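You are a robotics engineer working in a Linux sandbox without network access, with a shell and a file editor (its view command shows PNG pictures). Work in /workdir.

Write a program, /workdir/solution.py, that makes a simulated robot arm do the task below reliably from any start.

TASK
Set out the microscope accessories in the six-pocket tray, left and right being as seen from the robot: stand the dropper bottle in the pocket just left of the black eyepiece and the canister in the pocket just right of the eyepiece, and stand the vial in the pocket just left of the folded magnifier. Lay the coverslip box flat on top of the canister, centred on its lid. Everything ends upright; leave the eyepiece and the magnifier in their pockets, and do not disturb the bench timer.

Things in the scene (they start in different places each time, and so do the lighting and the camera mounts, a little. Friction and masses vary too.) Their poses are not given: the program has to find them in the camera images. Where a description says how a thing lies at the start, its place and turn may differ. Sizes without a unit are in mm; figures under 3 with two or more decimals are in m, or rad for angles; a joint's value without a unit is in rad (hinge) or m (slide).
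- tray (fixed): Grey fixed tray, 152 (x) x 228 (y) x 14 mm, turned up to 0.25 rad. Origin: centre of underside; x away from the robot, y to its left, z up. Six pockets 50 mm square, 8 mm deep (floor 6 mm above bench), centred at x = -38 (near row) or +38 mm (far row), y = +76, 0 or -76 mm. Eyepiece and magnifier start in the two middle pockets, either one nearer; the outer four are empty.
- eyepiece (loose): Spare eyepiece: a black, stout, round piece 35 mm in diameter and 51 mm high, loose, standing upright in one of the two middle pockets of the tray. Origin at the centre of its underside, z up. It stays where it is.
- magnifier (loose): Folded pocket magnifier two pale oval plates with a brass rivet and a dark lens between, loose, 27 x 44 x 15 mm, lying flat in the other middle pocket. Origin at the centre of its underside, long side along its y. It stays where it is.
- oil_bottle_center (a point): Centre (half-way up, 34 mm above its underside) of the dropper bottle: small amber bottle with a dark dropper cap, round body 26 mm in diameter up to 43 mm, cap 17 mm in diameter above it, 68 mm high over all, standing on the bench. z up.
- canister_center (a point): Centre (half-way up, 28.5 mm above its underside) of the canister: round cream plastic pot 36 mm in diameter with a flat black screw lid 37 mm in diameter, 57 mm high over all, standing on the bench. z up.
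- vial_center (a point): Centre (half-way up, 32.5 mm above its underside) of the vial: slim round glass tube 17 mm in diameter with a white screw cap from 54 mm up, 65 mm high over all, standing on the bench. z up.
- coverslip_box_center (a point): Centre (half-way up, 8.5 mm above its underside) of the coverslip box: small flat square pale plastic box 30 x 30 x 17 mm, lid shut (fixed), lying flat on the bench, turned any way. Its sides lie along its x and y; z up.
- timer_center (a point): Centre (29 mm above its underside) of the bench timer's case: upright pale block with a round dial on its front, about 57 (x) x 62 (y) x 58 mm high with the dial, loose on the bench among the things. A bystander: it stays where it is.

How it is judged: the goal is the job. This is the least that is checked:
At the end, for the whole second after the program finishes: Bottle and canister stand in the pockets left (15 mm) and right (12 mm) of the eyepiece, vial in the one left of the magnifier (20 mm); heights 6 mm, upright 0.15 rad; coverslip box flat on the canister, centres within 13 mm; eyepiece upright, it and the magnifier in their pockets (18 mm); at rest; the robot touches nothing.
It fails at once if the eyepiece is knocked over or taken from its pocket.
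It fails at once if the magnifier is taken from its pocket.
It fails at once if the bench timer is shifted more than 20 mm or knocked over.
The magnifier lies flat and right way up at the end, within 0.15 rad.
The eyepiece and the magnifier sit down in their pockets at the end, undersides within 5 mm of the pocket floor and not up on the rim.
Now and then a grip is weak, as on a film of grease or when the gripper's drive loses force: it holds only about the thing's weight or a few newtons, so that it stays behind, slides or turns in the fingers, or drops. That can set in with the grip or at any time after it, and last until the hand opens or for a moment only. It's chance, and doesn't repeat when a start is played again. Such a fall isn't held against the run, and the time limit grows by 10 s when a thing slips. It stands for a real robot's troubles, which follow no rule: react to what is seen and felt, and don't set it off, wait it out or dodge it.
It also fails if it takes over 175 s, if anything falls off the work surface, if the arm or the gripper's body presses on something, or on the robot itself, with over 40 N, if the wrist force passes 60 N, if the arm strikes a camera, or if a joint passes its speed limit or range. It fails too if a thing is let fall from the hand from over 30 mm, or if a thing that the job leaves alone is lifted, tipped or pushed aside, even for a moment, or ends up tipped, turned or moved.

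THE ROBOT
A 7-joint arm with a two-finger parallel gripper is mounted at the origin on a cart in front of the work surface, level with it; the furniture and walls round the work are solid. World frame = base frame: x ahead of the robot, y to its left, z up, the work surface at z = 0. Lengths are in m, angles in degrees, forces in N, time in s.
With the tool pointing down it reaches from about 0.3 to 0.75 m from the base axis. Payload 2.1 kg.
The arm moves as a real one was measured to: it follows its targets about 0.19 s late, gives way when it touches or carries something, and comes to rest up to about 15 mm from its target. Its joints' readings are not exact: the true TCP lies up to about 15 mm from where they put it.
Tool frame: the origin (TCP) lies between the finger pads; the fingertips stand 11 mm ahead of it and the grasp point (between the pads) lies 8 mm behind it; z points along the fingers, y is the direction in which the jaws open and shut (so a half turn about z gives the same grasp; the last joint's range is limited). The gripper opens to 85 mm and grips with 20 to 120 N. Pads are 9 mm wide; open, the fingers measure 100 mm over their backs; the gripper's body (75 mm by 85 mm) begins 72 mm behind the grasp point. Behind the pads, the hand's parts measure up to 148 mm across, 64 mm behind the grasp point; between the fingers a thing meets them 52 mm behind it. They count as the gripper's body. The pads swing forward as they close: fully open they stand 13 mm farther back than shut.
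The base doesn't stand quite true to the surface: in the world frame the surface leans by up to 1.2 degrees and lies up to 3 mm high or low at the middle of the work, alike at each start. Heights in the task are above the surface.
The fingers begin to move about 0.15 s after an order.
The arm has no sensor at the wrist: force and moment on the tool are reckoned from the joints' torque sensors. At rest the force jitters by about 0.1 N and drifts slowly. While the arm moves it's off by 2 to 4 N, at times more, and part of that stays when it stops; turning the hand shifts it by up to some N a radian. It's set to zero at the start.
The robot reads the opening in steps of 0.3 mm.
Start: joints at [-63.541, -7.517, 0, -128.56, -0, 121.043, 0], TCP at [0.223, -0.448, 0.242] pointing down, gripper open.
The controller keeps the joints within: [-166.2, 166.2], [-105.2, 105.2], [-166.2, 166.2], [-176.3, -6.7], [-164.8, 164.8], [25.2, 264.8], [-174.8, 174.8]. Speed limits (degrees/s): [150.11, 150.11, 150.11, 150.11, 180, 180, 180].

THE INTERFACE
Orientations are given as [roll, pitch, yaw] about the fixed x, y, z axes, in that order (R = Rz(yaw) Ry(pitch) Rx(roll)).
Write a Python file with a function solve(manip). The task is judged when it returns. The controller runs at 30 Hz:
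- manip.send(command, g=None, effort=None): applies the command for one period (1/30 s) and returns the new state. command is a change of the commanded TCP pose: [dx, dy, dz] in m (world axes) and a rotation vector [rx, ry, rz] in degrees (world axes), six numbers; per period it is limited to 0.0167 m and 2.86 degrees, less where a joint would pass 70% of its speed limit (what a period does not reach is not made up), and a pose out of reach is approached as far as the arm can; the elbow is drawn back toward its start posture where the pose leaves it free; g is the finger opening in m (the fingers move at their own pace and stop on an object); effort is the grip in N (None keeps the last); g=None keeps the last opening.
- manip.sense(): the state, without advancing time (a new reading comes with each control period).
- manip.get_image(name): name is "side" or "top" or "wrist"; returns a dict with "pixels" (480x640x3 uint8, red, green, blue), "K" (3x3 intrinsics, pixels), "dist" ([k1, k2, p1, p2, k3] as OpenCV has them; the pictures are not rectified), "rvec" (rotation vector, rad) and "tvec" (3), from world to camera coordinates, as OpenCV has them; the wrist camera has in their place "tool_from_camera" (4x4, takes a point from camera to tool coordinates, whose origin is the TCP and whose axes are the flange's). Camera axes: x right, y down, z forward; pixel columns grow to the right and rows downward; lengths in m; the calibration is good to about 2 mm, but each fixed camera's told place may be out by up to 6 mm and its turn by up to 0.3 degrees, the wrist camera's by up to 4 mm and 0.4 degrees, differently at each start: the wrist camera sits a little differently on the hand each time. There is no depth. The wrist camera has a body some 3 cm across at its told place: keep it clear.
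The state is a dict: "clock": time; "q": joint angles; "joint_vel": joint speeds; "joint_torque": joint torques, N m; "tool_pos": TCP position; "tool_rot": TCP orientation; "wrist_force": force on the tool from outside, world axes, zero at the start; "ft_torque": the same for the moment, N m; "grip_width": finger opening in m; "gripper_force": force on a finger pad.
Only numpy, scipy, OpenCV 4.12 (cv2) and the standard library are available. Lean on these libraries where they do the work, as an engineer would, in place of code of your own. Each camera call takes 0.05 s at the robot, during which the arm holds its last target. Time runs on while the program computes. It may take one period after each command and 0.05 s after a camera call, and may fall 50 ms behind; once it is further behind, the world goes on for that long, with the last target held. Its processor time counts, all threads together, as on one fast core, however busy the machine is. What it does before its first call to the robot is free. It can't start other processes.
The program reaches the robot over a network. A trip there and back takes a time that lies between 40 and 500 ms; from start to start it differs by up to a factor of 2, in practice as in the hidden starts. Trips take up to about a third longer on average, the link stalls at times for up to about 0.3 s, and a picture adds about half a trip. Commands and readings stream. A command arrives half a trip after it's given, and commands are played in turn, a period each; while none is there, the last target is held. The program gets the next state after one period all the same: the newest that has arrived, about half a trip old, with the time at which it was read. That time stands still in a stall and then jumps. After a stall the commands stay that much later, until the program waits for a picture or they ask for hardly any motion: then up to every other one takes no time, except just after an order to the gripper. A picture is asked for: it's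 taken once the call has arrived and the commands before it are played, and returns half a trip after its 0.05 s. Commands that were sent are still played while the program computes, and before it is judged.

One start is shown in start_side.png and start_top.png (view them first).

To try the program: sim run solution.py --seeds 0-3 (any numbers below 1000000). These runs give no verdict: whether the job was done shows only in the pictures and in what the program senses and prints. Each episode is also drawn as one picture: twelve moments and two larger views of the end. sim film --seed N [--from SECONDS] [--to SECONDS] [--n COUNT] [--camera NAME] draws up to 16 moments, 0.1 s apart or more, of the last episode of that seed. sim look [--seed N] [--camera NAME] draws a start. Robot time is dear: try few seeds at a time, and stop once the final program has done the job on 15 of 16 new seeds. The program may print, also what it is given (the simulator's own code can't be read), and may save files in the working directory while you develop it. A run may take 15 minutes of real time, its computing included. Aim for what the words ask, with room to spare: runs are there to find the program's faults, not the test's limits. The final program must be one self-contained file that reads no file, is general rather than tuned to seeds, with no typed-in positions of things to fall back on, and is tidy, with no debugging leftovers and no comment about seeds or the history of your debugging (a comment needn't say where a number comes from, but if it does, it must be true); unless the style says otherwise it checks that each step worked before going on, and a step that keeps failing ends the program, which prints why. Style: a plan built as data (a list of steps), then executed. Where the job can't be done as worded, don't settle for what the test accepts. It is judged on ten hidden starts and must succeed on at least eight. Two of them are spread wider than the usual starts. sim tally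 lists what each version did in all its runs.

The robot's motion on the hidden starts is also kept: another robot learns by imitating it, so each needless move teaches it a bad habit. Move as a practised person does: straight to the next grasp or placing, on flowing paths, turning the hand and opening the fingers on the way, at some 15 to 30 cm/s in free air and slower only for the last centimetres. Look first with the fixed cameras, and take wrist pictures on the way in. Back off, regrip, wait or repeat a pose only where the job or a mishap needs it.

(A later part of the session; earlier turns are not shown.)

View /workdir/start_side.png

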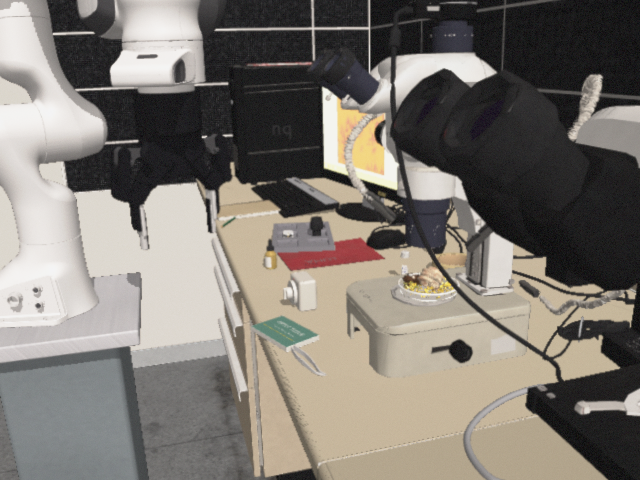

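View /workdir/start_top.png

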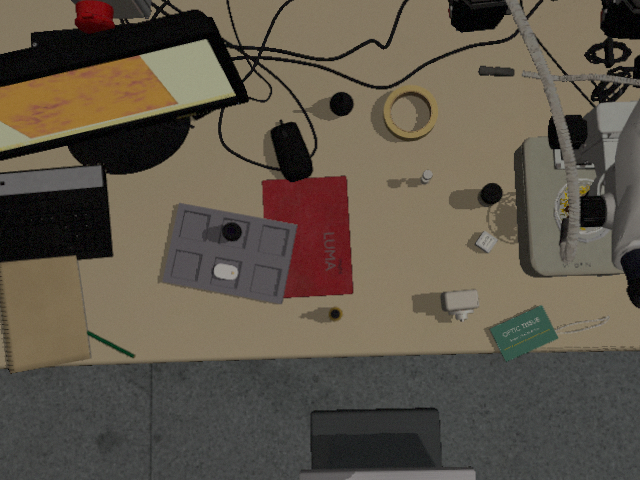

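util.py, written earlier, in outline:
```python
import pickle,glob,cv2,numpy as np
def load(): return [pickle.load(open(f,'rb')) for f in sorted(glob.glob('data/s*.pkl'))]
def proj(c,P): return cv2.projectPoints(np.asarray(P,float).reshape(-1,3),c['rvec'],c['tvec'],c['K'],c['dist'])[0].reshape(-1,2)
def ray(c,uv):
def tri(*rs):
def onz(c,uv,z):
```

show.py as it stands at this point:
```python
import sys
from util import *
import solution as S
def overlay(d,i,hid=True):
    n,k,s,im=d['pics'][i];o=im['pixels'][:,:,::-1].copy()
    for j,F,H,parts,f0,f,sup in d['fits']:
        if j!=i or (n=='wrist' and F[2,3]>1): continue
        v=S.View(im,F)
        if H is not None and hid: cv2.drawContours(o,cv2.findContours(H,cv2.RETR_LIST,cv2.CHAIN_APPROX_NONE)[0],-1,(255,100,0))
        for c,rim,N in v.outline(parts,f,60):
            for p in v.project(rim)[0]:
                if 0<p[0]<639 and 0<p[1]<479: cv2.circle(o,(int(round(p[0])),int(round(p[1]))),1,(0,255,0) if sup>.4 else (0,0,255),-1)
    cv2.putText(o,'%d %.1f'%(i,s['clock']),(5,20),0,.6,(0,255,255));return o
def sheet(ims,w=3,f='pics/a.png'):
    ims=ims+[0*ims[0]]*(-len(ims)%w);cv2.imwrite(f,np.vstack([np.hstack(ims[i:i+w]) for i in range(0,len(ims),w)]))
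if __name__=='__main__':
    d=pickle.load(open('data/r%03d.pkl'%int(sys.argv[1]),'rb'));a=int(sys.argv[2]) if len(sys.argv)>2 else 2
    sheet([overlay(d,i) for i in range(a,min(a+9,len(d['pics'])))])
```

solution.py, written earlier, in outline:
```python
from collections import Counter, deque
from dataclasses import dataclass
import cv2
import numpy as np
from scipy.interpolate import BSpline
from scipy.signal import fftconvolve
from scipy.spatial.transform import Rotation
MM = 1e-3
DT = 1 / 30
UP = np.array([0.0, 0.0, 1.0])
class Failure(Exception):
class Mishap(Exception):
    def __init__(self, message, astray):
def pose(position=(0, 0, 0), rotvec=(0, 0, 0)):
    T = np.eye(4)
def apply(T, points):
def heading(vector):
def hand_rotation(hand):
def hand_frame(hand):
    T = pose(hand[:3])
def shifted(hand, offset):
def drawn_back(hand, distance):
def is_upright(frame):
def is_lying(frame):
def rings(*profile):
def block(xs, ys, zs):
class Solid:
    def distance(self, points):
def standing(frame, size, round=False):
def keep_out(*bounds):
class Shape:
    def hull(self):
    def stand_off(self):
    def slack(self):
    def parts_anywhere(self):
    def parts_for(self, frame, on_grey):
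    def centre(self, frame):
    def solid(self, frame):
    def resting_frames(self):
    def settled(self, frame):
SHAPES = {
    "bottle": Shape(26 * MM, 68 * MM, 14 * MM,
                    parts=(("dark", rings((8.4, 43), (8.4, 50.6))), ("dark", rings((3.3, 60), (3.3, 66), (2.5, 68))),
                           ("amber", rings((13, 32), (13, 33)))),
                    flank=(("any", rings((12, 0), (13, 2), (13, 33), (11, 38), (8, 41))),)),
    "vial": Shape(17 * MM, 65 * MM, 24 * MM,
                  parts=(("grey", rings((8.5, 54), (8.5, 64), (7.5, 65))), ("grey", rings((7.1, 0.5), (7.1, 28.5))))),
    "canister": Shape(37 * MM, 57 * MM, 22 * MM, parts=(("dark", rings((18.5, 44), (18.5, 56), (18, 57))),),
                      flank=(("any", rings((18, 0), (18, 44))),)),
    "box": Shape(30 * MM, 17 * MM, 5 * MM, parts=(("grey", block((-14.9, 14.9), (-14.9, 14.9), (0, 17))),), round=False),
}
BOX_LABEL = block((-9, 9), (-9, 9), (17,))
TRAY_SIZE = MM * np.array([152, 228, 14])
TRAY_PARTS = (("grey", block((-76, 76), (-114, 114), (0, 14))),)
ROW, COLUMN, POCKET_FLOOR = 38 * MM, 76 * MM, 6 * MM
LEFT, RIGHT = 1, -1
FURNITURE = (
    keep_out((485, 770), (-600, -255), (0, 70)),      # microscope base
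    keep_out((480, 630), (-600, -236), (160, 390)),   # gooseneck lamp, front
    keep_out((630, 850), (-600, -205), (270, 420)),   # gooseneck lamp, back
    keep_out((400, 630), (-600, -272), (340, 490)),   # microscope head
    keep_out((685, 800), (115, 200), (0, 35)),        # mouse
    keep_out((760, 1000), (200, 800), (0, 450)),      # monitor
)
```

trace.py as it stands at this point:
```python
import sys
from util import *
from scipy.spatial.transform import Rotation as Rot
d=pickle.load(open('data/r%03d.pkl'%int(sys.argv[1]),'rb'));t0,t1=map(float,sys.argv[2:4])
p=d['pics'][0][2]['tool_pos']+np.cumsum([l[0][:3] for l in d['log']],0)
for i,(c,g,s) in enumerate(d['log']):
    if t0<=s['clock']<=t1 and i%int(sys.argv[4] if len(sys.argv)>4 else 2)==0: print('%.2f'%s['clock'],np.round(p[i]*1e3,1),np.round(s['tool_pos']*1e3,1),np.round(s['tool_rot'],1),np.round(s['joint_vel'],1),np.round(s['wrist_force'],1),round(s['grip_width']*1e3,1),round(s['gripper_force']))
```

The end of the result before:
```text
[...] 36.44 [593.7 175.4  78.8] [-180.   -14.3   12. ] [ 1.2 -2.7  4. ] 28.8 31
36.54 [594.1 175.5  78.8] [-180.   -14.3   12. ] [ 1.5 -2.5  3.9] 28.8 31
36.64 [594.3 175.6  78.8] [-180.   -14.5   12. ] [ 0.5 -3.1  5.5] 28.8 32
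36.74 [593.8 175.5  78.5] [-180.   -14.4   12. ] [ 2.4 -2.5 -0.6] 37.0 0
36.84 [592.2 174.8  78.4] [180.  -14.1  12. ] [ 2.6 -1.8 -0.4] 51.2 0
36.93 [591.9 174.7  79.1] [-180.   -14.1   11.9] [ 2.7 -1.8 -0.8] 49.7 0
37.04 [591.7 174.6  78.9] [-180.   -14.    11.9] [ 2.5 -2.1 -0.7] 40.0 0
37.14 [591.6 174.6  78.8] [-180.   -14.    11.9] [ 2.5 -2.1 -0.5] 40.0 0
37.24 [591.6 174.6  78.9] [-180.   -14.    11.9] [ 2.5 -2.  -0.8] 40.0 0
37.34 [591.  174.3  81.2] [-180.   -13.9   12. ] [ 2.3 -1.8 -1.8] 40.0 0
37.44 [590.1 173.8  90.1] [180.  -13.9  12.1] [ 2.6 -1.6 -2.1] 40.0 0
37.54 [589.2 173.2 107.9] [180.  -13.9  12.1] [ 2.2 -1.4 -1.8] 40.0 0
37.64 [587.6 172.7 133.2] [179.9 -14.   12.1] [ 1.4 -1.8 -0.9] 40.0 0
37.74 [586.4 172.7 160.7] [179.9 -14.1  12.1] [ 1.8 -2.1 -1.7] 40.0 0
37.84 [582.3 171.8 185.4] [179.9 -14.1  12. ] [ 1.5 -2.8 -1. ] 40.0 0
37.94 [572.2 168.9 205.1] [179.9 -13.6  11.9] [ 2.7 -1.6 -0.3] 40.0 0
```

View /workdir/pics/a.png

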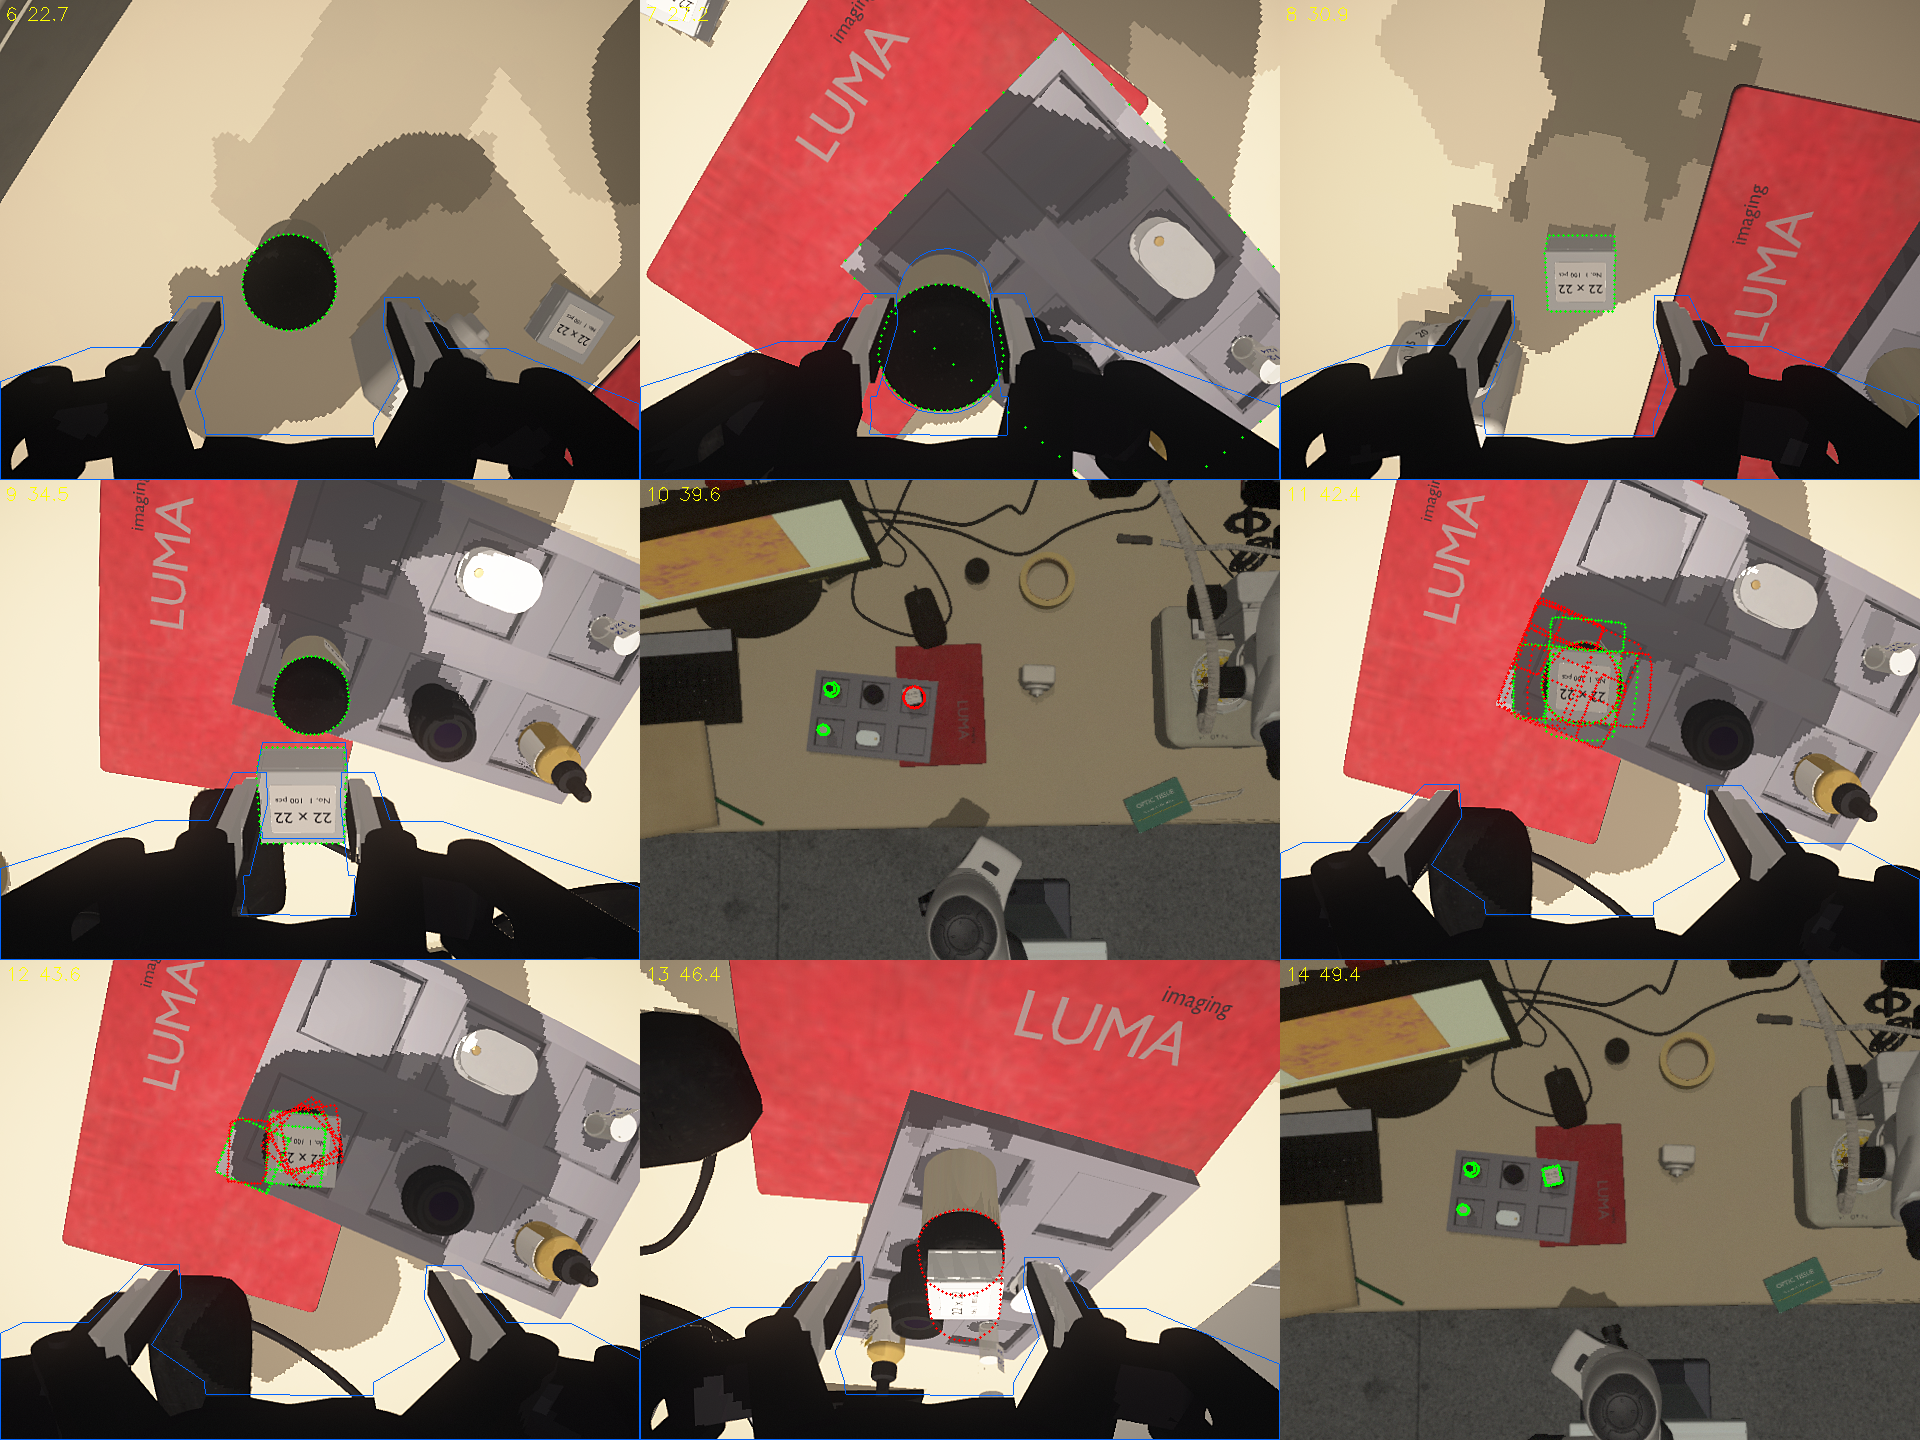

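```bash
cd /workdir && cat > grip.py <<'E'
import sys
from util import *
import solution as S
from show import overlay,sheet
np.set_printoptions(suppress=True,precision=1)
ims=[]
for seed in map(int,sys.argv[1:]):
  d=pickle.load(open('data/r%03d.pkl'%seed,'rb'))
  for i,(n,k,s,im) in enumerate(d['pics']):
    if n=='wrist' and s['gripper_force']>3:
        fs=[f for f in d['fits'] if f[0]==i]
        f=fs[0];R=S.Rotation.from_euler('xyz',s['tool_rot'],degrees=True).as_matrix()
        print(seed,i,round(s['clock'],1),len(fs),R.T@(f[5][:3,3]-f[4][:3,3])*1e3,[round(float(f[6]),2) for f in fs])
        if len(fs)>2: d['fits']=[g for g in d['fits'] if not any(g is h for h in fs[1:-1])];ims.append(overlay(d,i,False))
if ims: sheet(ims,2)
E
python3 grip.py 11 12 13; python3 trace.py 11 5 13.5 4 | sed -E 's/\[[^]]*\] \[([^]]*)\] \[([^]]*)\] \[[^]]*\]/[\1] [\2]/'
```

View /workdir/pics/a.png

```text
11 3 9.2 9 [ 0.4  0.  -0.1] [0.16, 0.12, 0.23, 0.23, 0.05, 0.04, 0.02, 0.02, 1.0]
11 5 20.8 2 [ 0.8  0.2 -2.9] [0.95, 0.99]
11 7 30.2 2 [ 0.1 -0.  -3.9] [1.0, 1.0]
11 9 37.8 3 [-0.5 -0.3  1. ] [0.21, 0.21, 1.0]
12 3 9.1 2 [ 0.6 -0.  -4.5] [0.77, 0.97]
12 5 17.5 2 [ 1.7  0.4 -4.2] [0.73, 1.0]
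12 7 25.7 2 [ 0.5  0.  -2. ] [1.0, 0.98]
12 9 35.7 2 [ 1.5  0.6 -1.1] [0.87, 0.97]
13 3 8.4 2 [ 1.3 -0.  -5.6] [0.66, 0.99]
13 5 17.7 2 [ 0.9  0.  -5.5] [0.94, 0.99]
13 7 27.2 2 [ 1.7 -0.1 -4.1] [1.0, 1.0]
13 9 34.5 2 [ 1.3  0.5 -1.8] [0.84, 0.97]
5.08 [657.4 -58.4  67.7] [180.   -0.   -4.7] [ 1.5 -0.2  1.3] 47.9 0
5.22 [657.5 -58.9  49.5] [180.    0.1  -4.7] [ 1.7 -0.8  0.5] 47.9 0
5.35 [657.4 -58.8  33.5] [180.    0.1  -4.7] [ 1.  -0.1  0.4] 47.9 0
5.48 [657.  -58.6  23.8] [180.    0.1  -4.7] [ 1.5 -0.4  0.1] 47.9 0
5.61 [657.1 -58.5  22.6] [180.    0.1  -4.7] [ 1.5 -0.5  0.9] 47.9 0
5.75 [657.5 -58.4  22.7] [-180.     0.1   -4.7] [ 1.7 -0.4  1. ] 43.2 0
5.88 [657.5 -58.4  22.5] [180.    0.1  -4.7] [-1.6 -0.5 14.6] 24.7 27
6.02 [657.8 -58.5  22.9] [180.    0.1  -4.7] [ 1.7 -0.5  0.7] 24.7 29
6.15 [657.7 -58.5  22.7] [180.    0.1  -4.7] [ 1.3 -0.4  2.5] 24.7 29
6.28 [657.9 -58.5  23.4] [180.    0.1  -4.7] [ 1.5 -0.4  0.4] 24.7 29
6.42 [657.7 -58.6  31. ] [180.    0.1  -4.7] [ 2.  -0.2 -0.9] 24.7 29
6.55 [658.  -58.6  52.4] [-180.     0.1   -4.7] [ 1.3  0.7 -0.9] 24.7 29
6.67 [658.6 -58.4  82.1] [-180.     0.    -4.7] [ 1.   0.1 -0.4] 24.7 29
6.82 [658.8 -52.4 111.4] [-179.9   -0.2   -4.8] [ 2.  -0.5 -0.8] 24.7 29
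6.95 [654.7 -30.3 125.8] [-179.9   -0.3   -5. ] [ 2.7 -0.8  0.3] 24.7 29
7.08 [646.7   6.2 129.3] [180.   -0.2  -5.1] [2.  0.2 1. ] 24.7 29
7.22 [637.5  45.3 128.2] [-180.    -0.    -5.2] [ 1.   0.3 -0.1] 24.7 29
7.35 [628.9  81.5 127.9] [-179.9    0.1   -5.5] [ 2.8 -0.4 -0.3] 24.7 29
7.48 [620.6 117.  128.1] [-179.8    0.2   -5.8] [ 2.2 -1.   0.4] 24.7 29
7.62 [612.5 152.5 128.3] [-180.     0.1   -6. ] [ 2.4 -1.1 -0.1] 24.7 29
7.75 [604.3 188.9 128.4] [180.    0.1  -6.2] [ 1.9 -1.1 -0.1] 24.7 29
7.88 [596.4 225.3 128.3] [180.    0.2  -6.3] [ 2.1  0.2 -0.7] 24.7 29
8.01 [589.1 259.3 128.2] [179.9   0.2  -6.5] [ 1.1 -0.7 -0.3] 24.7 29
8.15 [580.9 297.6 128.2] [179.9   0.2  -6.7] [ 3.2 -0.9  0.1] 24.7 29
8.28 [573.3 333.7 128.4] [179.9   0.2  -6.9] [ 2.7 -2.2  1.2] 24.7 29
8.42 [565.9 369.5 127.1] [179.9   0.1  -7. ] [ 1.5 -0.4  1. ] 24.7 29
8.55 [559.4 399.5 116.2] [180.    0.   -7.1] [0.8 1.3 0.4] 24.7 29
8.68 [555.4 414.6  96.5] [179.9   0.1  -7.1] [ 1.4  1.6 -0.8] 24.7 29
8.82 [554.  418.4  83.5] [179.8   0.2  -7.2] [ 1.   0.4 -1. ] 24.7 29
9.43 [554.5 418.6  81.5] [179.8   0.1  -7.1] [ 1.  -0.1  0.3] 24.7 29
9.56 [554.6 418.5  81.5] [179.7   0.1  -7.1] [ 1.  -0.2  0.3] 24.7 29
9.70 [555.9 419.2  82.1] [179.9   0.   -7.2] [ 0.4 -0.   0.6] 24.7 29
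9.83 [561.3 421.8  81.8] [180.   -0.   -7.1] [1.  0.7 1. ] 24.7 29
9.97 [563.9 423.   78.6] [-180.     0.    -7.1] [-0.2  0.4  1.2] 24.7 29
10.09 [564.1 423.2  76.7] [-180.    -0.    -7.1] [-0.1  1.   1.6] 24.7 29
10.23 [563.7 423.1  74.8] [-179.9   -0.1   -7.1] [0.5 0.4 2.1] 24.7 29
10.37 [563.2 422.8  73.1] [-179.9   -0.1   -7.1] [0.9 0.9 1.9] 24.7 29
10.50 [562.9 422.7  71.1] [-179.9   -0.1   -7.1] [1.1 1.2 1.7] 24.7 29
10.63 [563.  422.6  68.8] [-179.9   -0.1   -7.1] [1.  0.8 1.3] 24.7 29
10.77 [563.  422.6  66. ] [-179.9   -0.1   -7.1] [1.7 0.2 1.1] 24.7 29
10.89 [563.  422.7  63.4] [-180.    -0.1   -7.1] [ 1.6 -0.1  0.9] 24.7 29
11.03 [563.  422.7  60.7] [-180.    -0.1   -7.1] [ 1.7 -0.6  1.1] 24.7 29
11.17 [563.1 422.8  58.3] [-180.    -0.1   -7.1] [ 1.6 -0.3  0.8] 24.7 29
11.30 [563.1 422.8  56. ] [-180.    -0.1   -7.1] [ 2.1 -0.7  0.8] 24.7 29
11.43 [563.2 422.8  53.8] [-180.    -0.1   -7.1] [ 2.1 -0.7  0.5] 24.7 29
11.57 [563.2 422.8  51.3] [-180.    -0.1   -7.1] [ 2.2 -0.7  0.4] 24.7 29
11.70 [563.2 422.9  48.9] [-180.    -0.1   -7.1] [ 2.4 -0.7  0.4] 24.7 29
11.83 [563.2 422.9  46.6] [-180.    -0.1   -7.1] [ 2.6 -0.6  0.8] 24.7 29
11.97 [563.2 422.9  44.2] [-180.    -0.1   -7.1] [ 2.5 -0.7  0.9] 24.7 29
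12.10 [563.2 422.9  41.7] [-180.    -0.1   -7.1] [ 2.6 -0.2  1. ] 24.7 29
12.23 [563.2 422.9  39.3] [-180.    -0.1   -7.1] [ 2.6 -0.6  1.2] 24.7 29
12.36 [563.1 422.8  37. ] [-180.    -0.1   -7.1] [ 2.8 -0.7  1. ] 24.7 29
12.50 [563.1 422.8  34.3] [-180.    -0.1   -7.1] [ 2.5 -0.4  0.9] 24.7 29
12.62 [563.3 423.   33.4] [-179.9   -0.1   -7.1] [ 2.5 -0.6  2. ] 24.7 30
12.77 [563.4 423.1  33.4] [-179.9   -0.1   -7.1] [ 2.2 -1.   3.7] 24.7 30
12.90 [563.6 423.2  33.3] [-179.9   -0.2   -7.1] [ 1.8 -1.   4.8] 24.7 30
13.03 [563.9 423.4  33.3] [-179.8   -0.2   -7.1] [ 1.7 -1.   5.4] 24.7 30
13.16 [563.6 423.3  33.1] [-179.9   -0.2   -7.1] [ 2.5 -0.1  0.4] 33.2 0
13.29 [563.1 423.1  33.9] [-179.9   -0.1   -7.1] [ 2.4 -0.   0.7] 47.9 0
13.43 [562.4 422.6  34.8] [180.    0.   -7.1] [ 2.6  0.3 -0.8] 47.9 0
```

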